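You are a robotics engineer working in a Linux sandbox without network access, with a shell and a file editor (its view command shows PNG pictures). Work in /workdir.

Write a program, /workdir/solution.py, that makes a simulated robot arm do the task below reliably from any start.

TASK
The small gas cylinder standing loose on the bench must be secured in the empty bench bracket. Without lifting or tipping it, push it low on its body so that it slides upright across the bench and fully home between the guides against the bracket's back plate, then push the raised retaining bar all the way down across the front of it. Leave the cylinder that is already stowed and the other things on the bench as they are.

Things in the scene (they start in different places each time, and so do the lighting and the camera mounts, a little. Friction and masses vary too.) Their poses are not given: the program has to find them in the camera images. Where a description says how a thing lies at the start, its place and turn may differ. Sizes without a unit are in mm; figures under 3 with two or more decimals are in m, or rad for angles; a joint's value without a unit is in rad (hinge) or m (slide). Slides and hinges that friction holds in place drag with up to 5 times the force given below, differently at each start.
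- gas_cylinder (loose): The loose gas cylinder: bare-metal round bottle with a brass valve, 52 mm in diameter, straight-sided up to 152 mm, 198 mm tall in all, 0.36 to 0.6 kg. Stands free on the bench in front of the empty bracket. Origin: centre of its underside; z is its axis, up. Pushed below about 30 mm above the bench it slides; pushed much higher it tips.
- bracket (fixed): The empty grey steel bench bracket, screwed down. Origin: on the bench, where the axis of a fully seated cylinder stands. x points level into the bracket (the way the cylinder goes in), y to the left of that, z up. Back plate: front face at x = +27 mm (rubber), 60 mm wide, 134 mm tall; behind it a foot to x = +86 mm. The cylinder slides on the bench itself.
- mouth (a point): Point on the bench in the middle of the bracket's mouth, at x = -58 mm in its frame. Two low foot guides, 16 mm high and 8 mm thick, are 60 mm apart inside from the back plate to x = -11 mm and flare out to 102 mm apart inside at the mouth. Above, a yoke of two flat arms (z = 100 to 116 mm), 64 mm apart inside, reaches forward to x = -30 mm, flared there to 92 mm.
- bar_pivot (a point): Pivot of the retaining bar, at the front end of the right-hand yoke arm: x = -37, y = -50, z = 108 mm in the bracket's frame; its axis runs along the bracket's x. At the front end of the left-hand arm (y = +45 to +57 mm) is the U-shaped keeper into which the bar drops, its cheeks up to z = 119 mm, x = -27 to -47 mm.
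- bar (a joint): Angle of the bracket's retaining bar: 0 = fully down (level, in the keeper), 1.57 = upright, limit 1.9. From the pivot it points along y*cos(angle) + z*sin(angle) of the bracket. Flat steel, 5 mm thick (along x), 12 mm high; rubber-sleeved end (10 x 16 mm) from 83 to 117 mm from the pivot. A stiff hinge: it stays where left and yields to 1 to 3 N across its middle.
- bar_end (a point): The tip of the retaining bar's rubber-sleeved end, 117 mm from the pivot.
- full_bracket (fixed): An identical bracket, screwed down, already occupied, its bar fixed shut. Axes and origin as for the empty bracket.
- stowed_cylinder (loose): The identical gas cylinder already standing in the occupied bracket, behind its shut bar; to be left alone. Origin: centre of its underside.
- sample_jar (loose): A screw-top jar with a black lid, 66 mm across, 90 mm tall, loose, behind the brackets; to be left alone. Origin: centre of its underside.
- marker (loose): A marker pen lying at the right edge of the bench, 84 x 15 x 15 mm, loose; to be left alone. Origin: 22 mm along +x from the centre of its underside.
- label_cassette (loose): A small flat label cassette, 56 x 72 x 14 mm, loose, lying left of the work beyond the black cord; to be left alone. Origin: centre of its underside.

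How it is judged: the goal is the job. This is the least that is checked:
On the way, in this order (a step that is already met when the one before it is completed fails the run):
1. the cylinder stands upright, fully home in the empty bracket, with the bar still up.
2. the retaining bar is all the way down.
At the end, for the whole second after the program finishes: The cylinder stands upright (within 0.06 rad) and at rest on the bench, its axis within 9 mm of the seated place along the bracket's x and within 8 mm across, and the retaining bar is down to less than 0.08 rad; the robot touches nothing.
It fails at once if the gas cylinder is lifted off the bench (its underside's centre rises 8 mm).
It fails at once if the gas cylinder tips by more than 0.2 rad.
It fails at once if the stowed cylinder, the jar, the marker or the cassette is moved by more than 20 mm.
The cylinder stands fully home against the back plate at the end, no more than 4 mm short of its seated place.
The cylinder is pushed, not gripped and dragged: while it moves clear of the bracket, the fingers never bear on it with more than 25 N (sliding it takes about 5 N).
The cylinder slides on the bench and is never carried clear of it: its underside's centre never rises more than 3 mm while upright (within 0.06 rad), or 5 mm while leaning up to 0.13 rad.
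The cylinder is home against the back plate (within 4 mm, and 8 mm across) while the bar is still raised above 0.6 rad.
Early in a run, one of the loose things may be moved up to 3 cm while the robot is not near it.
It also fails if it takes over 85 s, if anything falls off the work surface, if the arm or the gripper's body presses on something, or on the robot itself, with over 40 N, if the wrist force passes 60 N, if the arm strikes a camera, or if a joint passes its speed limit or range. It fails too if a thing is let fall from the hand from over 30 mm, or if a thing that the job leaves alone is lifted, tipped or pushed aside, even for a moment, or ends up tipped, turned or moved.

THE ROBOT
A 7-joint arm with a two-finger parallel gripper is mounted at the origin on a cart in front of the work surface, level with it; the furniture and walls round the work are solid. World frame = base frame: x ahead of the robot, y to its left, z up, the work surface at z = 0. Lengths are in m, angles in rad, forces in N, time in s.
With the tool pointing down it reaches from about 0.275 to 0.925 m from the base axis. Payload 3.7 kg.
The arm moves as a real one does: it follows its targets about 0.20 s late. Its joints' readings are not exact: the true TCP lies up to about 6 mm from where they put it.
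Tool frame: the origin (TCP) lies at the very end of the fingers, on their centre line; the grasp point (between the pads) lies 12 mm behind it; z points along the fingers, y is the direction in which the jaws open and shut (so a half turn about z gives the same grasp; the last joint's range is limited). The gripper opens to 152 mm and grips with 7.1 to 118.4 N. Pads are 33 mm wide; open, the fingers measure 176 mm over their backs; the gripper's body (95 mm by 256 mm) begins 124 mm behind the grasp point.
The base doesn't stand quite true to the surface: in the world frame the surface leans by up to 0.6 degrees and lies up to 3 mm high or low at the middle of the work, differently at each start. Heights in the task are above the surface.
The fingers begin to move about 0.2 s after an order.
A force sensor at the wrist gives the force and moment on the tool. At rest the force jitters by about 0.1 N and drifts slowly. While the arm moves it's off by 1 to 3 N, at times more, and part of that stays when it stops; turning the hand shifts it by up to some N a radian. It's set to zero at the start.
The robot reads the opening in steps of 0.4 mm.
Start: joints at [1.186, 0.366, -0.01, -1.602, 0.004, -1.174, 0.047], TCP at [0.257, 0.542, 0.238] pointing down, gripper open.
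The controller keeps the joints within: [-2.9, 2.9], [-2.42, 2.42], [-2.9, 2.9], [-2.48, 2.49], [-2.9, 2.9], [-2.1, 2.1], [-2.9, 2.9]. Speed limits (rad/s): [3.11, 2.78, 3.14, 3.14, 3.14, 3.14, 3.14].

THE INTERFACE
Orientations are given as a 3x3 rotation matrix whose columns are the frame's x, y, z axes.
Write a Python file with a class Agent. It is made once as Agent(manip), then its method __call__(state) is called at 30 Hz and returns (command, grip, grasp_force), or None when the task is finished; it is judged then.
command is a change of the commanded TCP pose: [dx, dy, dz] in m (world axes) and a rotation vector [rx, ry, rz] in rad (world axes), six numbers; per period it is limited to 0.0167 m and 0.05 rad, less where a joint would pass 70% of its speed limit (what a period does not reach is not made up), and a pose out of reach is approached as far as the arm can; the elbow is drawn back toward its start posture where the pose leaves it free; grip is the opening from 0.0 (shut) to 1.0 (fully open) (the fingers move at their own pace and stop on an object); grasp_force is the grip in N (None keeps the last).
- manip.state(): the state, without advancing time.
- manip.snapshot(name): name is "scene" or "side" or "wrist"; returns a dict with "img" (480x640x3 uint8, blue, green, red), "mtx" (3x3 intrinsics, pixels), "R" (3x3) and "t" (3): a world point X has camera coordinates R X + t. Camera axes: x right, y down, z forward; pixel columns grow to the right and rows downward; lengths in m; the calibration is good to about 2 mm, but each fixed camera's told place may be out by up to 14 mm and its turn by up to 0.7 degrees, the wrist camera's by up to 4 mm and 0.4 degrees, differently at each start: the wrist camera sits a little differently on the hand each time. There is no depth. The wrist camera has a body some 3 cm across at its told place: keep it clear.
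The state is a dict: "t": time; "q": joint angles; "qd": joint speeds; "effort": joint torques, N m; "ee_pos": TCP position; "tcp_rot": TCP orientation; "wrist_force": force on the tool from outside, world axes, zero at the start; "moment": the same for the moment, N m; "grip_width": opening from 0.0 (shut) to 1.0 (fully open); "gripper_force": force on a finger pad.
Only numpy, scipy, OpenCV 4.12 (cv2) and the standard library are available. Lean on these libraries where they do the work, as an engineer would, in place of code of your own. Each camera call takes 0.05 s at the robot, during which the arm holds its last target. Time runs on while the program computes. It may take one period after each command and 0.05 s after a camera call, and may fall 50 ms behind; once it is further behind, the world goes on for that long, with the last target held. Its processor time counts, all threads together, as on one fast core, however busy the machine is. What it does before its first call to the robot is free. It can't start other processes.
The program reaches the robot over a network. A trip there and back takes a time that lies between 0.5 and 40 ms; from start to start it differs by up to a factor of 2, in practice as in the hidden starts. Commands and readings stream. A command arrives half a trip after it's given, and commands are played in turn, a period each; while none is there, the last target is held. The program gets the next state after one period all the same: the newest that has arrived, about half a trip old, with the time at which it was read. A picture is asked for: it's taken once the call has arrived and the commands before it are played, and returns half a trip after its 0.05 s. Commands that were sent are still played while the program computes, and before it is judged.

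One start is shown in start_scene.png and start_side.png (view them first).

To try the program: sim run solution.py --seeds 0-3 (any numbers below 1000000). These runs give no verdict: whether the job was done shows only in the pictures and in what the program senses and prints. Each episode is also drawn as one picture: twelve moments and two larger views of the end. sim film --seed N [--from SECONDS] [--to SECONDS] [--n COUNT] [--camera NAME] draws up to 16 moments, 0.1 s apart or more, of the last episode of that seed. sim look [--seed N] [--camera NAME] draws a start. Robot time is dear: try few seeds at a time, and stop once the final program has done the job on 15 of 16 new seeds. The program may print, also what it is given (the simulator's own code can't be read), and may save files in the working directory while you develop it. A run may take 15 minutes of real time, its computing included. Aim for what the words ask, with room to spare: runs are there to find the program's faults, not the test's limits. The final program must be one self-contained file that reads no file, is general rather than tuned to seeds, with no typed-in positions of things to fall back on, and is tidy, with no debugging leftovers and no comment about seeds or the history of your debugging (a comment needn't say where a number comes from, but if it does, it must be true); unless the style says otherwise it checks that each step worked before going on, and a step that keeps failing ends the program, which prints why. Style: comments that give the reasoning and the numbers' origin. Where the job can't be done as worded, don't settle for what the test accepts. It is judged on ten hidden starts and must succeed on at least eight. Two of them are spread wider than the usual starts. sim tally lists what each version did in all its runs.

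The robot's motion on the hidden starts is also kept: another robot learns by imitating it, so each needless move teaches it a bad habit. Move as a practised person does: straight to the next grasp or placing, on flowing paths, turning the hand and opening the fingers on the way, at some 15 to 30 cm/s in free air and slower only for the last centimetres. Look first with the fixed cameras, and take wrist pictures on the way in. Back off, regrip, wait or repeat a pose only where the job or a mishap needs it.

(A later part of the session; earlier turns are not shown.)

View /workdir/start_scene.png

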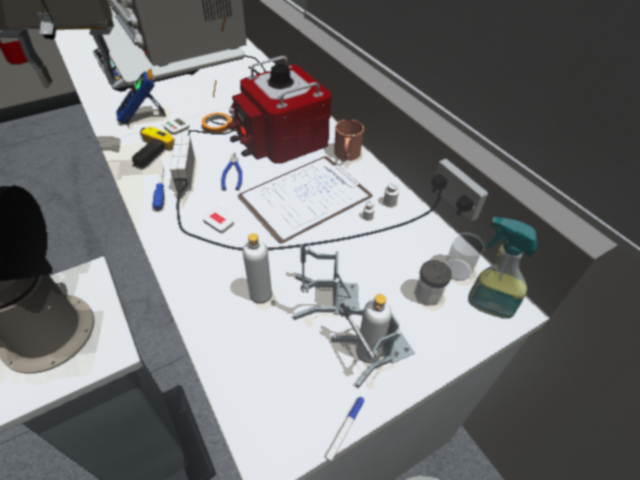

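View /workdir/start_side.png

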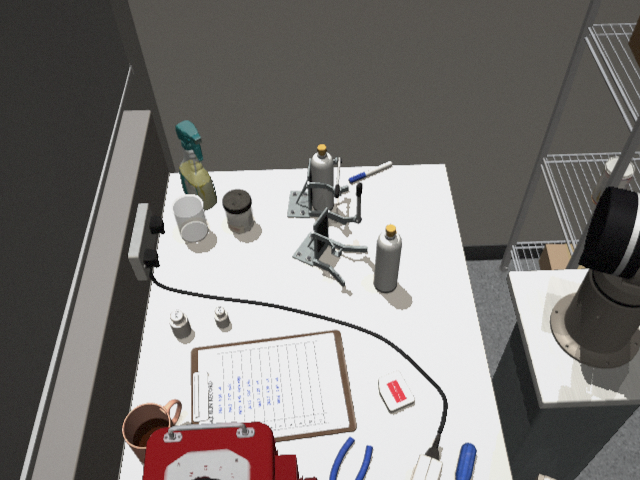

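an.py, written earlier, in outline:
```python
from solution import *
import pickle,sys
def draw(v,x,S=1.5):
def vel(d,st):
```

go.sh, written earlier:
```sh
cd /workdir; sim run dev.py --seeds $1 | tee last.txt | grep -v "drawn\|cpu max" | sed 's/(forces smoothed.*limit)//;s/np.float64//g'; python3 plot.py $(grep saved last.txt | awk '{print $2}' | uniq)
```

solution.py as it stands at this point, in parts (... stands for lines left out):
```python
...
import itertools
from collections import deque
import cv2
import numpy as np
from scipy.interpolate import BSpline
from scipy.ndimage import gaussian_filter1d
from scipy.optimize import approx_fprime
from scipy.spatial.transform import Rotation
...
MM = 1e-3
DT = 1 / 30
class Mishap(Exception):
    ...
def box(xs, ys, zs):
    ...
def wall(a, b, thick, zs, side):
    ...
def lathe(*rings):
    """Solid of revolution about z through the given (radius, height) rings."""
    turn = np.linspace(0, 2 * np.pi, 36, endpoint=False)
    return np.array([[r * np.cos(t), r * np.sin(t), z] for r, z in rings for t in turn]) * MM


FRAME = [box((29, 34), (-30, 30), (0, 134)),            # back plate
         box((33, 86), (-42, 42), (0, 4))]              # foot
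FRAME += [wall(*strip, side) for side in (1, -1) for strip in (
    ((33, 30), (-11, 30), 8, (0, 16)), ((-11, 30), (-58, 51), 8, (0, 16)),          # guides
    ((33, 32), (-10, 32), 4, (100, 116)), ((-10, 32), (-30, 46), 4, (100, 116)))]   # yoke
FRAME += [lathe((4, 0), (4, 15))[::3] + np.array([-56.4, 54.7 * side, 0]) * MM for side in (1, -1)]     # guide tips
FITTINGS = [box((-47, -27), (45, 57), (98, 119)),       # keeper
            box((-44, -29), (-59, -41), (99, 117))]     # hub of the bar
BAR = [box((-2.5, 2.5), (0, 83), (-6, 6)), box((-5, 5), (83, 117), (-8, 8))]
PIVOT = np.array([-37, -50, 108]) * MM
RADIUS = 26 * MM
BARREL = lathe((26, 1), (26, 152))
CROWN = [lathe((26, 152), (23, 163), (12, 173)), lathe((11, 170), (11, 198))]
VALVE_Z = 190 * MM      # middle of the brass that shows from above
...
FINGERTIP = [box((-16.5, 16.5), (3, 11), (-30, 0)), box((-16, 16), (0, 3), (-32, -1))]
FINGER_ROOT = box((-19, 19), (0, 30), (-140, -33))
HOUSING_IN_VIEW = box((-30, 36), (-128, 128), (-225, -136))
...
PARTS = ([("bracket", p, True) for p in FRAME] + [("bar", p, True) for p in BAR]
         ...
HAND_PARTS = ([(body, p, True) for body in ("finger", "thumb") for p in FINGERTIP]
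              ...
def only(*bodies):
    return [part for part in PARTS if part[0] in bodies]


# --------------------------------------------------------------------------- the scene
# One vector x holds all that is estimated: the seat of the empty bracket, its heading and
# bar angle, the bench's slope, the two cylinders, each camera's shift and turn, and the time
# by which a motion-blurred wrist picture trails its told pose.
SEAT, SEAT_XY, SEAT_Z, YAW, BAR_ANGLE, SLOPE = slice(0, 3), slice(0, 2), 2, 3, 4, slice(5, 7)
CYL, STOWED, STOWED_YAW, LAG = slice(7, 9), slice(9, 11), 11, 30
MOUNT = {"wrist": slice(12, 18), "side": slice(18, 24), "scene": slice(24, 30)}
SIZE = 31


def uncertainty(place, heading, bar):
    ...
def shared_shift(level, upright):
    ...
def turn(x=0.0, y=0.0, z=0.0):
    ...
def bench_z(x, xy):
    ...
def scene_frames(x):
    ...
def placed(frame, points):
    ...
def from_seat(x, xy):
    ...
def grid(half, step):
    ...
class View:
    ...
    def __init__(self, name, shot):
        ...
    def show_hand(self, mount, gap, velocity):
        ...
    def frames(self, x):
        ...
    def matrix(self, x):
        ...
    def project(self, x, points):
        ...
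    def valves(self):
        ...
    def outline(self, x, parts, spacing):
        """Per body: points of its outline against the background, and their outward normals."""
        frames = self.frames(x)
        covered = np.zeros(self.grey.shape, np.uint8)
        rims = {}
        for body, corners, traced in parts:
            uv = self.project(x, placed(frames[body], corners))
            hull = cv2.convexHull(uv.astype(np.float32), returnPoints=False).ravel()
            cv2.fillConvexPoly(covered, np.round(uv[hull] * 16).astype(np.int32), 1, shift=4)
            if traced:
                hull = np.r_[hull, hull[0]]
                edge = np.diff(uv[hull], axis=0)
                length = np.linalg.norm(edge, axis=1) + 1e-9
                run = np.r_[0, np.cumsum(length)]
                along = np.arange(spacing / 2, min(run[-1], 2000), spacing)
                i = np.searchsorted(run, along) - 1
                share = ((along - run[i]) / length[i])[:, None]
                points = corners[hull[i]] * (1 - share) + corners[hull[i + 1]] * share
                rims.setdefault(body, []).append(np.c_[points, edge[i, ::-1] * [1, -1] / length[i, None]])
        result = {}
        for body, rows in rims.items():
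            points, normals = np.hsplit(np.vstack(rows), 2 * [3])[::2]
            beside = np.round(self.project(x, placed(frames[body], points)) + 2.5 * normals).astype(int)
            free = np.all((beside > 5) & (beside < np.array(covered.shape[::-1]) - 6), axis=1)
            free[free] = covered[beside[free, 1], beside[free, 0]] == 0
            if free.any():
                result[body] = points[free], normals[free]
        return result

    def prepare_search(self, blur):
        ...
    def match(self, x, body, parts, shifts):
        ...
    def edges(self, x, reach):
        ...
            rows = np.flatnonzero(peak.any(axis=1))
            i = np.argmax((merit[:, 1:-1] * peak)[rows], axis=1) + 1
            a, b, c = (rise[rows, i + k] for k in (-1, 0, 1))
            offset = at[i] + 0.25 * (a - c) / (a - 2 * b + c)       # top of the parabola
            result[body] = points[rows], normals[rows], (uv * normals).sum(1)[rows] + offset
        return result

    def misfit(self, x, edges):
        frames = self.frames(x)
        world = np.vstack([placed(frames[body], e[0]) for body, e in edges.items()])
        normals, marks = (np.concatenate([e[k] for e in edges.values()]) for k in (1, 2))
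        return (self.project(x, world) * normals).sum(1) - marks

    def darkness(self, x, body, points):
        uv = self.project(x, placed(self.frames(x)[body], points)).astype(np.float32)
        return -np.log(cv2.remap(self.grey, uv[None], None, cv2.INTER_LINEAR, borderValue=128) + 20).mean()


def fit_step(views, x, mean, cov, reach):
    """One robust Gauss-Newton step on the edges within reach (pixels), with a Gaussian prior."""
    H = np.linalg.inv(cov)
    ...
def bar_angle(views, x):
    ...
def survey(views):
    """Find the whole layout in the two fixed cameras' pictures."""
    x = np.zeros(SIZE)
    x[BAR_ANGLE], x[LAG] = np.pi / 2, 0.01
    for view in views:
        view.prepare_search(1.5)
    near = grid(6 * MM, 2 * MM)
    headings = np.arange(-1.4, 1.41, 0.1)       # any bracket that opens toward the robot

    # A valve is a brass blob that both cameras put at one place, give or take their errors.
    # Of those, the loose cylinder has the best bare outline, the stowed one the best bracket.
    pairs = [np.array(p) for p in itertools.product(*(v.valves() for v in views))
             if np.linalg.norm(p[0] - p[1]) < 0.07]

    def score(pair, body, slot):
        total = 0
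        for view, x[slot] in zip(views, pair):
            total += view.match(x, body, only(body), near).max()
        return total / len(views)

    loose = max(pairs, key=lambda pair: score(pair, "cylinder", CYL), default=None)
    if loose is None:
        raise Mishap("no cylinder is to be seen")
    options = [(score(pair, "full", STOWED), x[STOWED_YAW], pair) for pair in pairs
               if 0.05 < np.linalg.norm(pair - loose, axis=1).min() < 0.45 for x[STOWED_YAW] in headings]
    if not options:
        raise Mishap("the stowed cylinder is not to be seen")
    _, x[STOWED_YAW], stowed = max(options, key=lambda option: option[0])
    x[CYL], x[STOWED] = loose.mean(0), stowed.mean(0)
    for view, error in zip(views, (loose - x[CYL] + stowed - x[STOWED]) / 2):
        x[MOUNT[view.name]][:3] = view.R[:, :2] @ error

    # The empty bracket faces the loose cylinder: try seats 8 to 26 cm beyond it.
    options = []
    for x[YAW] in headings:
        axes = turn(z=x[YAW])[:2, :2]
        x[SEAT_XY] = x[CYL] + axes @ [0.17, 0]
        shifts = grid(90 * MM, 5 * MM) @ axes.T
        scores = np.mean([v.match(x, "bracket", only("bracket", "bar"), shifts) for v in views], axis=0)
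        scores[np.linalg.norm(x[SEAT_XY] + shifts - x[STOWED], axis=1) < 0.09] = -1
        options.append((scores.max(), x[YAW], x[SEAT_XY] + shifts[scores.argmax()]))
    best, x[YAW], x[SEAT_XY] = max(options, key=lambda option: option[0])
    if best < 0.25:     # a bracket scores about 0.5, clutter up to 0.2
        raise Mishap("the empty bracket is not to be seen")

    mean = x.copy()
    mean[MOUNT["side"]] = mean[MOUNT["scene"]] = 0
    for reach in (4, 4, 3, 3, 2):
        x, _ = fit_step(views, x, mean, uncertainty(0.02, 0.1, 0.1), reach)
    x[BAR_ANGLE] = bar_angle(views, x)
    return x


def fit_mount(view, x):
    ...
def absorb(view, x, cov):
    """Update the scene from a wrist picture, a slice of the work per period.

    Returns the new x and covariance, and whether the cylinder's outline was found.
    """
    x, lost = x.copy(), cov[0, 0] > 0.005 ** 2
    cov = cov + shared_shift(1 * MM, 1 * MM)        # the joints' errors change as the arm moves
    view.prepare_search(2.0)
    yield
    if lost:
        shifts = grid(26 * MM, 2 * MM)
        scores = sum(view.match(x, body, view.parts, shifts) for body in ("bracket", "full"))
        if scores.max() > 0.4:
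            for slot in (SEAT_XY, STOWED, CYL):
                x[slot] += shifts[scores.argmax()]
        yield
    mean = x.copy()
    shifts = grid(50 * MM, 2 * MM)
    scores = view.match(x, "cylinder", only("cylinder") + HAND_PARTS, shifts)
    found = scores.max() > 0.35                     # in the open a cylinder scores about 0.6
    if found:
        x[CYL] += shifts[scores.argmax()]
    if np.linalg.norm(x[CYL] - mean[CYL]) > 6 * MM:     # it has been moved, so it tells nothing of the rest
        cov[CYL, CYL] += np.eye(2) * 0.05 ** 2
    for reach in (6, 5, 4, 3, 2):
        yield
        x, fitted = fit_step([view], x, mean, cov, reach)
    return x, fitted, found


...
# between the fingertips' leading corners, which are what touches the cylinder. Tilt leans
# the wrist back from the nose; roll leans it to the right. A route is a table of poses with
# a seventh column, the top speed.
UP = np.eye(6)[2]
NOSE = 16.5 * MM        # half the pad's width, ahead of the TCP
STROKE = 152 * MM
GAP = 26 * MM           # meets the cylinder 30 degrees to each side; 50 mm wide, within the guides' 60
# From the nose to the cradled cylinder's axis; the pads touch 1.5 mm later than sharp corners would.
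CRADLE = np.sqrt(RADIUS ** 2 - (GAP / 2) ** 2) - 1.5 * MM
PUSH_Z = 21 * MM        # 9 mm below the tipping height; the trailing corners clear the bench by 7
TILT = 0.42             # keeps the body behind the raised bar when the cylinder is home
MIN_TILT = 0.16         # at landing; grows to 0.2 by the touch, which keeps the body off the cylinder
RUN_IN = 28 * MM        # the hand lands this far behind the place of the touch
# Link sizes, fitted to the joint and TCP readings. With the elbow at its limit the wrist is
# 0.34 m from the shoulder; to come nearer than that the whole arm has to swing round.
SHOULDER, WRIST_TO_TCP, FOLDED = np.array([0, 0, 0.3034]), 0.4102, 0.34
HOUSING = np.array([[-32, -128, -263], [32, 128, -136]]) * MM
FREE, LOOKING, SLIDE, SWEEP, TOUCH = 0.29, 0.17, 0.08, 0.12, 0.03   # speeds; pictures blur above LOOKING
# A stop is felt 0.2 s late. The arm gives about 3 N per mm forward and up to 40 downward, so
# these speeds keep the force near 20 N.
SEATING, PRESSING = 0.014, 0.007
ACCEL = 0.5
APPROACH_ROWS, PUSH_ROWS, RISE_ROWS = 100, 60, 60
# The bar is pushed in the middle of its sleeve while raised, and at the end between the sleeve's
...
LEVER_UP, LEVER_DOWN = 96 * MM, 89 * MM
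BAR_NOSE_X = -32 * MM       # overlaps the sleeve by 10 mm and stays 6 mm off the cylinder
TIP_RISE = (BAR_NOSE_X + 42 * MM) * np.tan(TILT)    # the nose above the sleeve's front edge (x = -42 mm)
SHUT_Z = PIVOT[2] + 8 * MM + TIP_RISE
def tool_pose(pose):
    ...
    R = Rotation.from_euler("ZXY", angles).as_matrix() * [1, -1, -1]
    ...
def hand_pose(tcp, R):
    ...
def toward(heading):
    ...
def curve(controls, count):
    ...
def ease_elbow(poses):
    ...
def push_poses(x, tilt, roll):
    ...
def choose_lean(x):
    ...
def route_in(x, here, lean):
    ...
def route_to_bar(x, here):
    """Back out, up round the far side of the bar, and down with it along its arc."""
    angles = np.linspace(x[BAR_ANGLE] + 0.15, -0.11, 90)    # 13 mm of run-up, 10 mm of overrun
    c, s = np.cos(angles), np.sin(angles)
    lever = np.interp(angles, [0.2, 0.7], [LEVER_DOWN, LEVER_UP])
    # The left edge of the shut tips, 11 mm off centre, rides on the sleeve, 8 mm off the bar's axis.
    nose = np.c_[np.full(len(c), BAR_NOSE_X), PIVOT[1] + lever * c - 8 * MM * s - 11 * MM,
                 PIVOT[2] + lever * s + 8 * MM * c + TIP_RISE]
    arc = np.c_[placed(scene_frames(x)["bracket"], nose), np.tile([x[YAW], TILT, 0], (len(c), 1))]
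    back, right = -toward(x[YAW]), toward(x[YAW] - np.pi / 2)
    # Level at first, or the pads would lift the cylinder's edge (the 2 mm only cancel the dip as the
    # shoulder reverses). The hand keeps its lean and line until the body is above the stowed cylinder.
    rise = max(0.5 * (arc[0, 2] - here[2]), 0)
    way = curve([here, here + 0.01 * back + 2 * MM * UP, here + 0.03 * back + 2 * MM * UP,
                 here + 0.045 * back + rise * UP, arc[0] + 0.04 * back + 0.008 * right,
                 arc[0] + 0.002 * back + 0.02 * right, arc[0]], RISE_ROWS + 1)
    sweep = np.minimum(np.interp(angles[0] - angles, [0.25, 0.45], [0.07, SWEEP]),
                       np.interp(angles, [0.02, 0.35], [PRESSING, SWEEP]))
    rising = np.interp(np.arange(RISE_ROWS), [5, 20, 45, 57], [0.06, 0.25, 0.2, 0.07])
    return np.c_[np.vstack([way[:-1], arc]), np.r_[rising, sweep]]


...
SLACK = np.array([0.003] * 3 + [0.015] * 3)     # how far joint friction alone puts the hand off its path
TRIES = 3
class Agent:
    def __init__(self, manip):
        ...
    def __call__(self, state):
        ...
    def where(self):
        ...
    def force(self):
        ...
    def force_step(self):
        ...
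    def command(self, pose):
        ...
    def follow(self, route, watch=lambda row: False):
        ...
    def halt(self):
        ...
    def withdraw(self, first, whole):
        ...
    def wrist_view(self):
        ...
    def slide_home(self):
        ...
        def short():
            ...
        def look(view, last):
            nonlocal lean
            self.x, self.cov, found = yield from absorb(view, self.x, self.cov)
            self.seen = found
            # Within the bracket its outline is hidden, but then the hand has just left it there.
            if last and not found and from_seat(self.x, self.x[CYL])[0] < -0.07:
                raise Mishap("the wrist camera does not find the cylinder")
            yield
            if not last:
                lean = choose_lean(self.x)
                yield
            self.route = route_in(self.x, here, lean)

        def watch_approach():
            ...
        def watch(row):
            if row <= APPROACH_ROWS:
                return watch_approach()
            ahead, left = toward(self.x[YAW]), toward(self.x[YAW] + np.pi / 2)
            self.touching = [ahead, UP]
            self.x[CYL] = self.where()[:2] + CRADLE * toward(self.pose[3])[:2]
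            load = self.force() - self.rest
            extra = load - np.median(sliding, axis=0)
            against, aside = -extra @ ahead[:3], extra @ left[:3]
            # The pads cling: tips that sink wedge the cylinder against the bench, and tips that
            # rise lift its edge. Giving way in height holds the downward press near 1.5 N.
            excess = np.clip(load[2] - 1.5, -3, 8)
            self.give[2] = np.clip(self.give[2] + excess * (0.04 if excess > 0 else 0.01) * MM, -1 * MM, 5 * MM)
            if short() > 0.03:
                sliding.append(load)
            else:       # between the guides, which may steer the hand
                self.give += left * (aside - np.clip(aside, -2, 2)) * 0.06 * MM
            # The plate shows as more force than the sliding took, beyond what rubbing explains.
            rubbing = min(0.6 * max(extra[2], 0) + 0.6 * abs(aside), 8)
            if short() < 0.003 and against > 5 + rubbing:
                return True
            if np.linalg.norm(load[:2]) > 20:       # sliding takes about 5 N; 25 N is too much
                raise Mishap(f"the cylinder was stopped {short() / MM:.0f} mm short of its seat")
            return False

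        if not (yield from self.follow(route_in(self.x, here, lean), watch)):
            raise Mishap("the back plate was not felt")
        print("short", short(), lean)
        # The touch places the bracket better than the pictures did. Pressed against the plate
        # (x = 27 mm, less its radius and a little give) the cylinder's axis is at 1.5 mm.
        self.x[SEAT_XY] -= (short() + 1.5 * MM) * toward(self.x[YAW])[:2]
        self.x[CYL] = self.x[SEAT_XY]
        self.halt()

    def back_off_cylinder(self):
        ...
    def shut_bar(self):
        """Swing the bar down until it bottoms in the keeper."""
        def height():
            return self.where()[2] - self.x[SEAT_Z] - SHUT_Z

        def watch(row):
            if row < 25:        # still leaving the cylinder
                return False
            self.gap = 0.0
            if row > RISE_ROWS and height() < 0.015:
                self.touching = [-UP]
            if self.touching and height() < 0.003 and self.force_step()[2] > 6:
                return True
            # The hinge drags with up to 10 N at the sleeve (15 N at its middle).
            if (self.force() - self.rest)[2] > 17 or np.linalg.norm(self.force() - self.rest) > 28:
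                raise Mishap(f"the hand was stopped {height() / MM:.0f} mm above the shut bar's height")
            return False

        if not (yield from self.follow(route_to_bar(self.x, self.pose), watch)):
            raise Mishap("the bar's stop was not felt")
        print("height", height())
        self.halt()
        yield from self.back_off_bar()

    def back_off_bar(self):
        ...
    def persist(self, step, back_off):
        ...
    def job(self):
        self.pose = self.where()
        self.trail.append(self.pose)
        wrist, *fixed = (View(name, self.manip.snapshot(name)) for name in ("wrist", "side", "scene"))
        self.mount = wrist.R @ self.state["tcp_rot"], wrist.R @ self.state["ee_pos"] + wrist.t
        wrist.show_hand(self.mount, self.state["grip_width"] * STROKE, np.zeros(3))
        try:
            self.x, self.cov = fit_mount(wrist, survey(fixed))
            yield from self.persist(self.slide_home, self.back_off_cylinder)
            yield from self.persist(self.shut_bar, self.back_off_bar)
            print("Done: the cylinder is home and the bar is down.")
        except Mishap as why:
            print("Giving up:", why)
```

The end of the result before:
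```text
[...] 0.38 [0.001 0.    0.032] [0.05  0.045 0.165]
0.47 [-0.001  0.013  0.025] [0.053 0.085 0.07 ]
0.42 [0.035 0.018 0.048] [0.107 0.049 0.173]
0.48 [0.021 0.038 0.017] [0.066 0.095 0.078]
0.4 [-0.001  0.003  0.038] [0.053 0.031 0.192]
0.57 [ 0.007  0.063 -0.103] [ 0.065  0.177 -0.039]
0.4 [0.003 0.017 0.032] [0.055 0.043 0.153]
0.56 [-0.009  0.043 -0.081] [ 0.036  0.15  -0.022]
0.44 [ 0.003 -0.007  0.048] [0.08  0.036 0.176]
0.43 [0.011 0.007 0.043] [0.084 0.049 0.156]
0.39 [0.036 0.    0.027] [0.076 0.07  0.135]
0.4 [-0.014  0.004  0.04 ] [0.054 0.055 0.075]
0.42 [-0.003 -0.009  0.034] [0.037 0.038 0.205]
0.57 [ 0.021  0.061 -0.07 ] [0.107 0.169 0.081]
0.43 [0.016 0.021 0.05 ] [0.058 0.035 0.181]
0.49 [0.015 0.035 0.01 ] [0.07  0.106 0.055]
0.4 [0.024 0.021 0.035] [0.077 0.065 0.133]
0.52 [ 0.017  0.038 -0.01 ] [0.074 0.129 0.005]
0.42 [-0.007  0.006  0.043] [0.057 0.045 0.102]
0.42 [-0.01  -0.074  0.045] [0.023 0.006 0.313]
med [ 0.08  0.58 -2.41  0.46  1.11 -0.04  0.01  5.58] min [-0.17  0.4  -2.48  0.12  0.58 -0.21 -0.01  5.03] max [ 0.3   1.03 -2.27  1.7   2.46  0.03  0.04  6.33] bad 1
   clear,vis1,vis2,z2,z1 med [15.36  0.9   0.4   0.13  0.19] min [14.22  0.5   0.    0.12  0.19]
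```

```bash
cd /workdir && python3 - <<'E'
s=open('solution.py').read()
def rep(a,b):
    global s
    assert s.count(a)==1,a
    s=s.replace(a,b)
rep('''FRAME += [lathe((4, 0), (4, 15))[::3] + np.array([-56.4, 54.7 * side, 0]) * MM for side in (1, -1)]     # guide tips
''','''FRAME += [lathe((4, 0), (4, 15))[::3] + np.array([-56.4, 54.7 * side, 0]) * MM
          for side in (1, -1)]                          # rounded tips of the guides
''')
rep('''SEAT, SEAT_XY, SEAT_Z, YAW, BAR_ANGLE, SLOPE = slice(0, 3), slice(0, 2), 2, 3, 4, slice(5, 7)''','''SEAT_XY, SEAT_Z, YAW, BAR_ANGLE, SLOPE = slice(0, 2), 2, 3, 4, slice(5, 7)''')
rep('''np.hsplit(np.vstack(rows), 2 * [3])[::2]''','''np.hsplit(np.vstack(rows), [3])''')
rep('''    def misfit(self, x, edges):
''','''    def misfit(self, x, edges):
        """Pixels by which the model's outline lies outside the edges found."""
''')
rep('''    def darkness(self, x, body, points):
''','''    def darkness(self, x, body, points):
        """How black the picture is at the given points of a body."""
''')
rep('''# From the nose to the cradled cylinder's axis; the pads touch 1.5 mm later than sharp corners would.''',
'''# From the nose to the cradled cylinder's axis: 1.5 mm less than for sharp corners, as measured by touch.''')
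rep('''HOUSING = np.array([[-32, -128, -263], [32, 128, -136]]) * MM
''','''# The gripper's body in the tool frame. Its leading face, measured by touch, is 30 mm from the axis.
HOUSING = np.array([[-32, -128, -263], [32, 128, -136]]) * MM
''')
rep('''            self.seen = found
''','')
rep('''        print("short", short(), lean)
''','''        print(f"The cylinder is home: it stopped {-short() / MM:+.1f} mm from the seat as seen.")
''')
rep('''        print("height", height())
''','''        print(f"The bar is down: it stopped {height() / MM:+.1f} mm from its shut height as seen.")
''')
rep('''            print("Done: the cylinder is home and the bar is down.")
''','')
open('solution.py','w').write(s)
E
grep -n "SEAT\b" solution.py; awk 'length>115{print FILENAME":"FNR": "length}' solution.py; sh go.sh 102,109-111
```

```text
solution.py:526: 116
seed 102: ran (15.61 s, 0.33 s of it while the program computed)
  peaks : {'wrist_N': 20.28, 'joint_speed': 0.27}
  printed:
    The cylinder is home: it stopped +2.3 mm from the seat as seen.
    The bar is down: it stopped -2.0 mm from its shut height as seen.
    saved bcd99
     0.00 [ 0.5352 -0.192  -0.0003 -0.4461  1.5   ] cyl [ 0.4103 -0.1003] st [ 0.035  -0.1705] slope [-0.  2.] lag 10.0 0.0
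     3.66 [ 0.5389 -0.1802 -0.0044 -0.4519  1.5   ] cyl [ 0.4126 -0.0889] st [ 0.0368 -0.1708] slope [-3.  3.] lag 10.0 0.0
     4.74 [ 0.5382 -0.1801 -0.0036 -0.4525  1.5   ] cyl [ 0.412  -0.0888] st [ 0.0372 -0.1705] slope [-6.  1.] lag 7.0 0.0
seed 109: ran (16.22 s, 0.34 s of it while the program computed)
  peaks : {'wrist_N': 19.61, 'joint_speed': 0.38}
  printed:
    The cylinder is home: it stopped +1.8 mm from the seat as seen.
    The bar is down: it stopped -1.7 mm from its shut height as seen.
    saved 18291
     0.00 [ 0.4922 -0.3513 -0.0018 -0.4546  1.65  ] cyl [ 0.35   -0.2638] st [-0.07    0.1959] slope [ 3. -2.] lag 10.0 0.0
     4.25 [ 0.4958 -0.3626  0.     -0.449   1.65  ] cyl [ 0.3515 -0.2761] st [-0.0706  0.1972] slope [ 2. -6.] lag 10.0 0.0
     5.29 [ 0.4958 -0.3625  0.0014 -0.448   1.65  ] cyl [ 0.3515 -0.2758] st [-0.0705  0.1972] slope [ 1. -5.] lag 5.0 0.0
seed 110: ran (16.27 s, 0.31 s of it while the program computed)
  peaks : {'wrist_N': 16.71, 'joint_speed': 0.28}
  printed:
    The cylinder is home: it stopped +1.8 mm from the seat as seen.
    The bar is down: it stopped -2.5 mm from its shut height as seen.
    saved 7ae60
     0.00 [ 0.5125 -0.3718 -0.0004 -0.4029  1.75  ] cyl [ 0.3753 -0.3146] st [-0.0026  0.2176] slope [ 4. -2.] lag 10.0 0.0
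     4.32 [ 0.5166 -0.3564 -0.0032 -0.3954  1.75  ] cyl [ 0.3772 -0.3009] st [-0.003   0.2181] slope [6. 1.] lag 10.0 0.0
     5.38 [ 0.5166 -0.3561 -0.0019 -0.3948  1.75  ] cyl [ 0.3772 -0.3007] st [-0.0028  0.2182] slope [6. 1.] lag 7.0 0.0
seed 111: ran (16.09 s, 0.34 s of it while the program computed)
  peaks : {'wrist_N': 19.41, 'joint_speed': 0.26}
  printed:
    The cylinder is home: it stopped +2.2 mm from the seat as seen.
    The bar is down: it stopped -1.8 mm from its shut height as seen.
    saved ebb4f
     0.00 [ 0.5694 -0.294   0.0005 -0.3557  1.45  ] cyl [ 0.4172 -0.2465] st [ 0.0535 -0.1279] slope [ 1. -2.] lag 10.0 0.0
     4.22 [ 0.569  -0.2866 -0.0007 -0.3474  1.45  ] cyl [ 0.4166 -0.2409] st [ 0.0537 -0.1284] slope [ 0. -1.] lag 10.0 0.0
     5.32 [ 0.5681 -0.2865  0.0005 -0.3469  1.4501] cyl [ 0.4158 -0.2406] st [ 0.0536 -0.1283] slope [-2. -2.] lag 6.0 0.0
4 run
```

View /workdir/m.png

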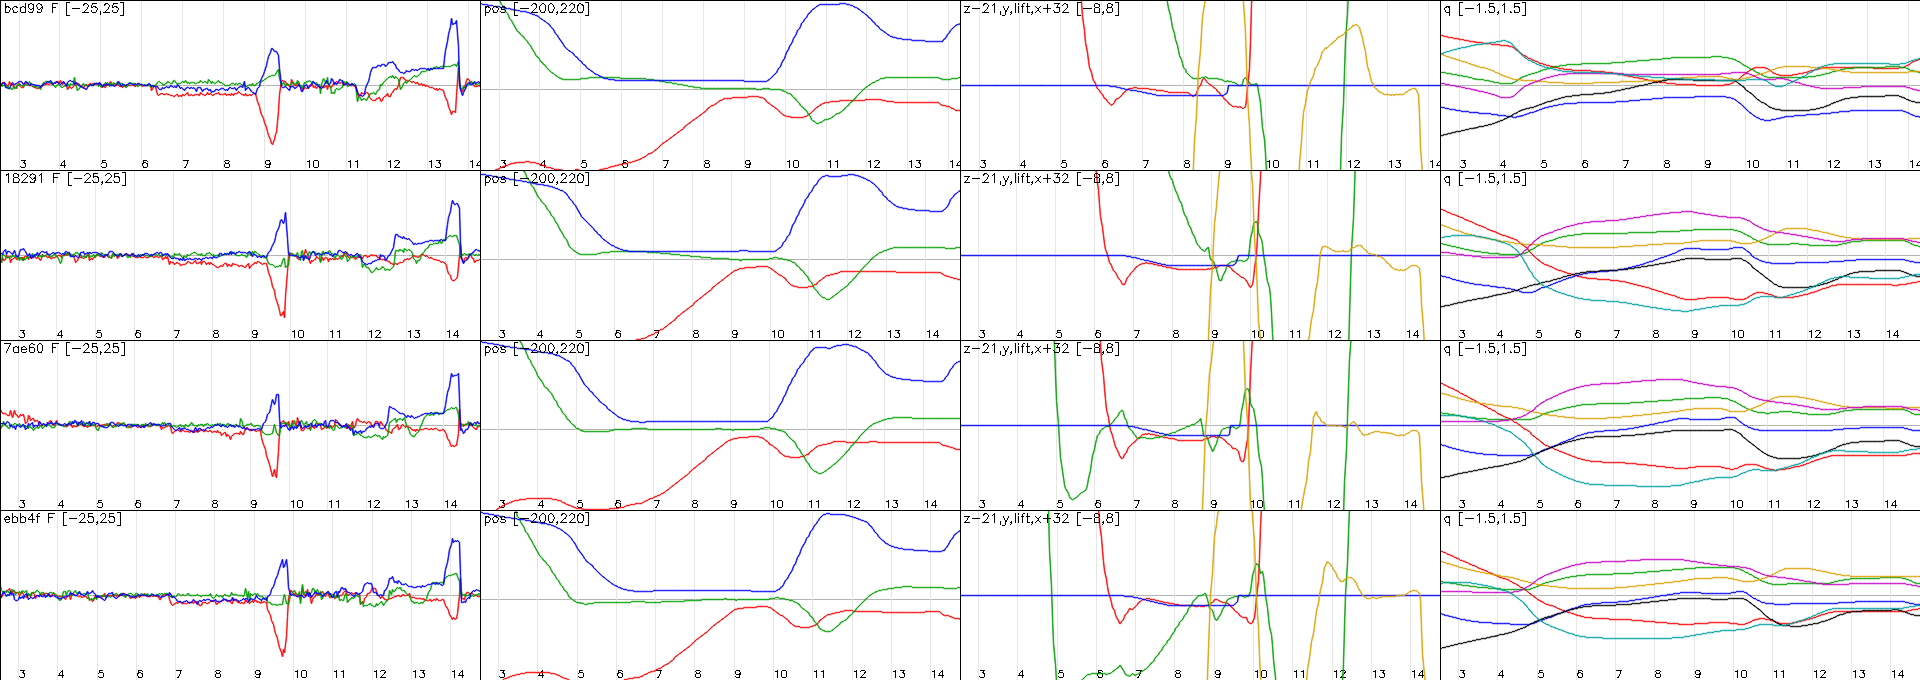

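```bash
cd /workdir && cat > t9.py <<'E'
from an import *
import glob
for f in sorted(glob.glob('runs/*.pkl')):
    d=pickle.load(open(f,'rb'))
    if len(d['xs'])<3 or len(d['xs'][0][1])!=SIZE: continue
    a=[from_seat(x,x[CYL])*1e3 for t,x,_ in d['xs'][:3]]
    print(f,a[0],a[1]-a[0],a[2]-a[1],[round(t,1) for t,_,_ in d['xs'][:3]])
# offline: pretend the fixed cameras saw the cylinder 3 cm from where it now is
def run(g):
    try:
        while True: next(g)
    except StopIteration as e: return e.value
for h in ['bcd99','18291','7ae60','ebb4f','de19b','5e9b0']:
    d=pickle.load(open(f'runs/{h}.pkl','rb'));V=wviews(d)
    w=View('wrist',d['shots'][0][1]);w.show_hand(d['mount'],STROKE,np.zeros(3))
    x0,c0=fit_mount(w,survey([View(n,s) for n,s,_ in d['shots'][1:3]]))
    x1,c1,_=run(absorb(V[0],x0,c0));ref,_,_=run(absorb(V[1],x1,c1));out=[]
    for a in np.arange(6):
        m=.03*np.array([np.cos(a),np.sin(a)])
        x=x0.copy();x[CYL]+=m;x,c,f=run(absorb(V[0],x,c0));x,c,f=run(absorb(V[1],x,c));e1=np.abs(x-ref)[[0,1,2,7,8]].max()
        x=x1.copy();x[CYL]+=m;x,c,f=run(absorb(V[1],x,c1));out.append((e1,np.abs(x-ref)[[0,1,2,7,8]].max()))
    print(h,(np.array(out).T*1e3))
E
OMP_NUM_THREADS=1 python3 t9.py
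```

```text
runs/1203e.pkl [-169.9  -15.4] [ 0.3 -0.1] [0.  0.1] [0.0, 4.5, 5.5]
runs/18291.pkl [-166.2   16.2] [-1.4 -0.9] [-0.   0.3] [0.0, 4.2, 5.3]
runs/2a27f.pkl [-142.2  -16.4] [-1.4  1. ] [-0.1  0.6] [0.0, 4.3, 5.4]
runs/58b3e.pkl [-141.5   32.1] [-1.  -0.6] [ 0.3 -0.1] [0.0, 4.1, 5.2]
runs/5e9b0.pkl [-170.8   14.1] [-0.4 -1.3] [0. 0.] [0.0, 3.8, 4.9]
runs/63106.pkl [-136.5  -13.4] [-0.3 -1. ] [-0.2  0.1] [0.0, 4.3, 5.3]
runs/7ae60.pkl [-148.7   -1.2] [-1.3 -1.3] [-0.   0.1] [0.0, 4.3, 5.4]
runs/92c8c.pkl [-150.7    6. ] [-0.9  0.6] [ 0.2 -0.3] [0.0, 3.7, 4.8]
runs/9524c.pkl [-141.6  -21. ] [-0.8  0.2] [0.4 0.4] [0.0, 3.8, 4.9]
runs/ac5de.pkl [-135.8   25. ] [-0.3 -0.3] [-0.3  0.4] [0.0, 4.1, 5.2]
runs/bcd99.pkl [-152.2   28.9] [-1.3 -1.8] [ 0.1 -0.1] [0.0, 3.7, 4.7]
runs/c399d.pkl [-163.   -22.4] [-1.6 -1.4] [ 0.3 -0.7] [0.0, 3.9, 5.0]
runs/de19b.pkl [-169.8   32.1] [-0.9 -0.4] [-0.2 -0.1] [0.0, 3.8, 4.9]
runs/de509.pkl [-173.5   25.2] [-1.1 -1. ] [0.1 0.4] [0.0, 4.3, 5.4]
runs/e77a1.pkl [-164.5  -11.1] [-1.  -2.6] [0.2 0.1] [0.0, 4.0, 5.1]
runs/ebb4f.pkl [-159.1   -8.4] [ 0.3 -0.5] [0.1 0.3] [0.0, 4.2, 5.3]
bcd99 [[ 0.1  0.1  0.1  0.1  0.1  0.1]
 [ 0.3  0.3 27.1  0.3  0.3 29. ]]
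18291 [[ 0.1  0.1  0.1  0.1  0.1  0.1]
 [ 0.1  0.1  0.1 30.1 22.9  0.1]]
7ae60 [[ 0.1  0.1  0.1  0.1  0.1  0.1]
 [ 0.3  0.3 27.2 29.7 22.9  0.3]]
ebb4f [[0.1 0.1 0.1 0.1 0.1 0.1]
 [0.4 0.4 0.4 0.4 0.4 0.4]]
de19b [[ 0.1  0.1  0.1  0.1  0.1  0.1]
 [ 0.3 24.9 26.8 29.  22.9  0.3]]
5e9b0 [[0.  0.  0.1 0.  0.  0. ]
 [0.3 0.3 0.3 0.3 0.3 0.4]]
```

```bash
cd /workdir && cat > t10.py <<'E'
from an import *
def run(g):
    try:
        while True: next(g)
    except StopIteration as e: return e.value
for h in ['bcd99','18291','7ae60','ebb4f','de19b','5e9b0','1203e','e77a1']:
    d=pickle.load(open(f'runs/{h}.pkl','rb'));V=wviews(d)
    w=View('wrist',d['shots'][0][1]);w.show_hand(d['mount'],STROKE,np.zeros(3))
    x0,c0=fit_mount(w,survey([View(n,s) for n,s,_ in d['shots'][1:3]]))
    x1,c1,_=run(absorb(V[0],x0,c0));ref,_,_=run(absorb(V[1],x1,c1));out=[]
    for a in np.arange(8)*np.pi/4:
        m=.03*np.array([np.cos(a),np.sin(a)])
        x=x1.copy();x[CYL]+=m
        n=len(V[1].outline(x,only("cylinder")+HAND_PARTS,5).get('cylinder',[[]])[0]);sc=V[1].match(x,'cylinder',only("cylinder")+HAND_PARTS,grid(.05,.002)).max()
        x,c,f=run(absorb(V[1],x,c1));out.append(f"{np.abs(x-ref)[[0,1,2,7,8]].max()*1e3:4.1f}/{int(f)}/{n}/{sc:.2f}")
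    print(h,*out)
E
OMP_NUM_THREADS=1 python3 t10.py; python3 an.py 7ae60 0 0 1
```

View /workdir/m.png

```text
bcd99  0.3/1/69/0.53  0.2/1/69/0.46 29.5/0/70/0.34 21.2/0/66/0.32 30.0/0/66/0.33  0.3/1/76/0.37 30.4/0/72/0.25  0.3/1/70/0.43
18291  0.1/1/70/0.66  0.1/1/71/0.50 29.8/0/74/0.33  0.1/1/69/0.42 30.5/0/69/0.33  0.1/1/76/0.38  0.1/1/70/0.40  0.1/1/70/0.58
7ae60  0.3/1/70/0.53  0.3/1/68/0.49 30.0/0/70/0.33  0.3/1/68/0.40 30.0/0/67/0.25  0.3/1/77/0.37  0.3/1/69/0.39  0.3/1/69/0.51
ebb4f  0.4/1/71/0.54  0.4/1/69/0.50  0.4/1/70/0.45  0.4/1/72/0.42  0.4/1/70/0.46  0.4/1/78/0.41  0.4/1/70/0.37  0.4/1/70/0.54
de19b  0.3/1/71/0.38 21.8/0/75/0.29 29.8/0/74/0.33 21.1/0/65/0.26 29.6/0/64/0.34 21.5/0/75/0.23 30.0/0/68/0.33  0.3/1/68/0.38
5e9b0  0.3/1/69/0.61  0.3/1/68/0.54 29.5/0/71/0.34  0.3/1/68/0.55 29.8/0/68/0.33  0.3/1/74/0.43  0.3/1/71/0.41  0.3/1/68/0.59
1203e  0.2/1/72/0.68  0.2/1/71/0.61  0.2/1/68/0.48  0.2/1/70/0.51  0.2/1/69/0.47  0.2/1/72/0.45  0.2/1/70/0.60  0.2/1/70/0.65
e77a1  0.1/1/73/0.75  0.1/1/72/0.63  0.1/1/63/0.58  0.1/1/58/0.54  0.1/1/63/0.62  0.1/1/63/0.57  0.1/1/70/0.63  0.1/1/72/0.73
 0.00 cmd [-584.   745.2  239.6] is [-584.5  745.4  239.7] [64.6 -0.1  0. ] F [0. 0. 0.] dr [0. 0. 0.] [1.186, 0.367, -0.01, -1.603, 0.004, -1.174, 0.047] 151.9 413
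```

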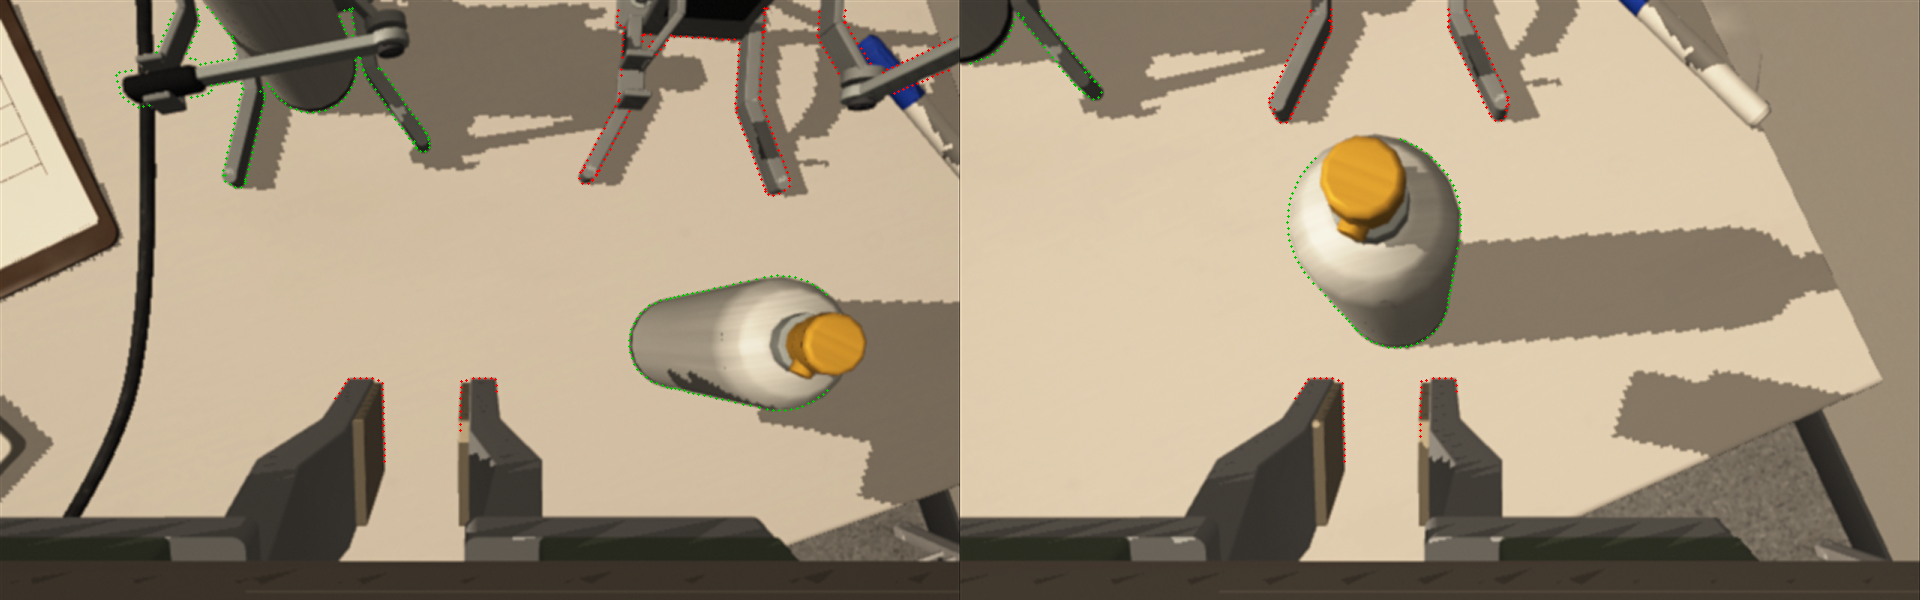

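```bash
cd /workdir && python3 - <<'E'
s=open('solution.py').read()
old=s[s.index("    mean = x.copy()\n    shifts = grid(50 * MM, 2 * MM)"):s.index("    if np.linalg.norm(x[CYL] - mean[CYL])")]
new='''    # The cylinder may have been moved by 3 cm. Seen from so near, its outline changes with its
    # place, so the search is split into nine cells, each with an outline of its own.
    mean, shifts, options = x.copy(), grid(16 * MM, 2 * MM), []
    for x[CYL] in mean[CYL] + grid(30 * MM, 30 * MM):
        scores = view.match(x, "cylinder", only("cylinder") + HAND_PARTS, shifts)
        options.append((scores.max(), x[CYL] + shifts[scores.argmax()]))
    best, place = max(options, key=lambda option: option[0])
    found = best > 0.35                             # in the open a cylinder scores about 0.6
    x[CYL] = place if found else mean[CYL]
'''
s=s.replace(old,new)
open('solution.py','w').write(s)
E
cat > t10.py <<'E'
from an import *
import time,glob
def run(g,T=[]):
    try:
        while True:
            t=time.process_time();next(g);T.append(time.process_time()-t)
            if 'best' in g.gi_frame.f_locals: run.best=g.gi_frame.f_locals['best']
    except StopIteration as e: run.T=T;return e.value
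for h in 'bcd99 18291 7ae60 ebb4f de19b 5e9b0 1203e e77a1 63106 9524c 92c8c 58b3e de509'.split():
    d=pickle.load(open(f'runs/{h}.pkl','rb'));V=wviews(d)
    w=View('wrist',d['shots'][0][1]);w.show_hand(d['mount'],STROKE,np.zeros(3))
    x0,c0=fit_mount(w,survey([View(n,s) for n,s,_ in d['shots'][1:3]]))
    x1,c1,_=run(absorb(V[0],x0,c0));b1=run.best;ref,_,_=run(absorb(V[1],x1,c1));out=[f'{b1:.2f} {run.best:.2f}',np.abs(ref-d['xs'][2][1])[[0,1,2,7,8]].max().round(4)*1e3,'|'];e=[]
    for a in np.arange(8)*np.pi/4+.2:
        m=(.03 if int(a*4/np.pi)%2 else .02)*np.array([np.cos(a),np.sin(a)])
        x=x1.copy();x[CYL]+=m
        x,c,f=run(absorb(V[1],x,c1));out.append(f"{np.abs(x-ref)[[0,1,2,7,8]].max()*1e3:4.1f}/{run.best:.2f}")
        x=x0.copy();x[CYL]+=m;x,c,f=run(absorb(V[0],x,c0));x,c,f=run(absorb(V[1],x,c));e.append(np.abs(x-ref)[[0,1,2,7,8]].max()*1e3)
    print(h,*out,round(max(e),1))
print(np.percentile(run.T,[50,90,99,100])*1e3)
E
OMP_NUM_THREADS=1 python3 t10.py
```

```text
bcd99 0.51 0.45 0.1 |  0.3/0.40  0.3/0.48  0.3/0.37  0.3/0.46  0.3/0.47  0.3/0.49  0.3/0.49  0.3/0.37 0.2
18291 0.66 0.60 0.2 |  0.1/0.59  0.1/0.63  0.1/0.51  0.1/0.62  0.1/0.66  0.1/0.52  0.1/0.55  0.1/0.51 0.1
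7ae60 0.57 0.49 0.1 |  0.3/0.46  0.3/0.53  0.3/0.44  0.3/0.51  0.3/0.51  0.3/0.49  0.3/0.51  0.3/0.42 0.1
ebb4f 0.51 0.54 0.1 |  0.4/0.49  0.4/0.52  0.4/0.47  0.4/0.55  0.4/0.53  0.4/0.57  0.4/0.56  0.4/0.49 0.1
de19b 0.56 0.47 0.1 |  0.3/0.43  0.3/0.37  0.3/0.47  0.3/0.40  0.3/0.43  0.3/0.39  0.3/0.42 25.4/0.34 0.1
5e9b0 0.68 0.58 0.1 |  0.3/0.49  0.3/0.66  0.3/0.56  0.3/0.61  0.3/0.58  0.3/0.68  0.3/0.64  0.3/0.54 0.1
1203e 0.54 0.65 0.1 |  0.2/0.60  0.2/0.63  0.2/0.63  0.2/0.62  0.2/0.67  0.2/0.62  0.2/0.61  0.1/0.62 0.1
e77a1 0.73 0.72 0.1 |  0.1/0.70  0.1/0.70  0.1/0.65  0.1/0.71  0.1/0.73  0.1/0.71  0.1/0.73  0.1/0.64 0.1
63106 0.60 0.61 0.1 |  0.1/0.60  0.1/0.62  0.1/0.56  0.1/0.64  0.1/0.64  0.1/0.63  0.1/0.63  0.1/0.58 0.0
9524c 0.53 0.47 0.1 |  0.1/0.43  0.1/0.42  0.1/0.45  0.1/0.52  0.1/0.47  0.1/0.47  0.1/0.45  0.1/0.41 0.2
92c8c 0.64 0.56 0.2 |  0.2/0.54  0.2/0.63  0.2/0.49  0.2/0.61  0.2/0.59  0.2/0.61  0.2/0.59  0.2/0.51 0.3
58b3e 0.59 0.59 0.1 |  0.1/0.57  0.1/0.53  0.1/0.56  0.1/0.58  0.1/0.59  0.1/0.58  0.0/0.57  0.1/0.56 0.0
de509 0.69 0.66 0.1 |  0.1/0.66  0.1/0.70  0.1/0.60  0.1/0.70  0.1/0.70  0.1/0.69  0.1/0.69  0.1/0.60 0.1
[ 9.5 11.8 13.7 15.1]
```

```bash
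cd /workdir && python3 - <<'E'
s=open('solution.py').read()
old=s[s.index("    found = best > 0.35 "):s.index("    for reach in (6, 5, 4, 3, 2):")]
new='''    moved = np.linalg.norm(place - mean[CYL]) > 6 * MM
    found = best > (0.35 if moved else 0.2)     # it scores 0.45 to 0.7; a move needs the firmer proof
    x[CYL] = place if found else mean[CYL]
    if found and moved:                         # then its place tells nothing of the rest
        cov[CYL, CYL] += np.eye(2) * 0.05 ** 2
'''
s=s.replace(old,new)
s=s.replace('''    angles = np.linspace(x[BAR_ANGLE] + 0.15, -0.11, 90)''','''    angles = np.linspace(x[BAR_ANGLE] + 0.15, -0.11, 90)''')
open('solution.py','w').write(s)
E
OMP_NUM_THREADS=1 python3 t10.py | cut -c1-130; sed -n 362,402p solution.py; awk 'length>115{print FNR": "$0}' solution.py; python3 -m pyflakes solution.py 2>&1 | head
```

```text
bcd99 0.51 0.45 0.1 |  0.3/0.40  0.3/0.48  0.3/0.37  0.3/0.46  0.3/0.47  0.3/0.49  0.3/0.49  0.3/0.37 0.2
18291 0.66 0.60 0.2 |  0.1/0.59  0.1/0.63  0.1/0.51  0.1/0.62  0.1/0.66  0.1/0.52  0.1/0.55  0.1/0.51 0.1
7ae60 0.57 0.49 0.1 |  0.3/0.46  0.3/0.53  0.3/0.44  0.3/0.51  0.3/0.51  0.3/0.49  0.3/0.51  0.3/0.42 0.1
ebb4f 0.51 0.54 0.1 |  0.4/0.49  0.4/0.52  0.4/0.47  0.4/0.55  0.4/0.53  0.4/0.57  0.4/0.56  0.4/0.49 0.1
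de19b 0.56 0.47 0.1 |  0.3/0.43  0.3/0.37  0.3/0.47  0.3/0.40  0.3/0.43  0.3/0.39  0.3/0.42 25.4/0.34 0.1
5e9b0 0.68 0.58 0.1 |  0.3/0.49  0.3/0.66  0.3/0.56  0.3/0.61  0.3/0.58  0.3/0.68  0.3/0.64  0.3/0.54 0.1
1203e 0.54 0.65 0.1 |  0.2/0.60  0.2/0.63  0.2/0.63  0.2/0.62  0.2/0.67  0.2/0.62  0.2/0.61  0.1/0.62 0.1
e77a1 0.73 0.72 0.1 |  0.1/0.70  0.1/0.70  0.1/0.65  0.1/0.71  0.1/0.73  0.1/0.71  0.1/0.73  0.1/0.64 0.1
63106 0.60 0.61 0.1 |  0.1/0.60  0.1/0.62  0.1/0.56  0.1/0.64  0.1/0.64  0.1/0.63  0.1/0.63  0.1/0.58 0.0
9524c 0.53 0.47 0.1 |  0.1/0.43  0.1/0.42  0.1/0.45  0.1/0.52  0.1/0.47  0.1/0.47  0.1/0.45  0.1/0.41 0.2
92c8c 0.64 0.56 0.2 |  0.2/0.54  0.2/0.63  0.2/0.49  0.2/0.61  0.2/0.59  0.2/0.61  0.2/0.59  0.2/0.51 0.3
58b3e 0.59 0.59 0.1 |  0.1/0.57  0.1/0.53  0.1/0.56  0.1/0.58  0.1/0.59  0.1/0.58  0.0/0.57  0.1/0.56 0.0
de509 0.69 0.66 0.1 |  0.1/0.66  0.1/0.70  0.1/0.60  0.1/0.70  0.1/0.70  0.1/0.69  0.1/0.69  0.1/0.60 0.1
[ 9.4 11.6 13.3 15.1]
    return x, cov


def absorb(view, x, cov):
    """Update the scene from a wrist picture, a slice of the work per period.

    Returns the new x and covariance, and whether the cylinder's outline was found.
    """
    x, lost = x.copy(), cov[0, 0] > 0.005 ** 2
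    cov = cov + shared_shift(1 * MM, 1 * MM)        # the joints' errors change as the arm moves
    view.prepare_search(2.0)
    yield
    if lost:
        shifts = grid(26 * MM, 2 * MM)
        scores = sum(view.match(x, body, view.parts, shifts) for body in ("bracket", "full"))
        if scores.max() > 0.4:
            for slot in (SEAT_XY, STOWED, CYL):
                x[slot] += shifts[scores.argmax()]
        yield
    # The cylinder may have been moved by 3 cm. Seen from so near, its outline changes with its
    # place, so the search is split into nine cells, each with an outline of its own.
    mean, shifts, options = x.copy(), grid(16 * MM, 2 * MM), []
    for x[CYL] in mean[CYL] + grid(30 * MM, 30 * MM):
        scores = view.match(x, "cylinder", only("cylinder") + HAND_PARTS, shifts)
        options.append((scores.max(), x[CYL] + shifts[scores.argmax()]))
    best, place = max(options, key=lambda option: option[0])
    moved = np.linalg.norm(place - mean[CYL]) > 6 * MM
    found = best > (0.35 if moved else 0.2)     # it scores 0.45 to 0.7; a move needs the firmer proof
    x[CYL] = place if found else mean[CYL]
    if found and moved:                         # then its place tells nothing of the rest
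        cov[CYL, CYL] += np.eye(2) * 0.05 ** 2
    for reach in (6, 5, 4, 3, 2):
        yield
        x, fitted = fit_step([view], x, mean, cov, reach)
    return x, fitted, found


# ---------------------------------------------------------------------------- planning
# A hand pose is (x, y, z, heading, tilt, roll). The place is that of the "nose", midway
# between the fingertips' leading corners, which are what touches the cylinder. Tilt leans
# the wrist back from the nose; roll leans it to the right. A route is a table of poses with
530:     speed = np.r_[np.interp(from_contact[:APPROACH_ROWS], [0.012, 0.1, 0.26, 0.4], [TOUCH, LOOKING, LOOKING, FREE]),
```

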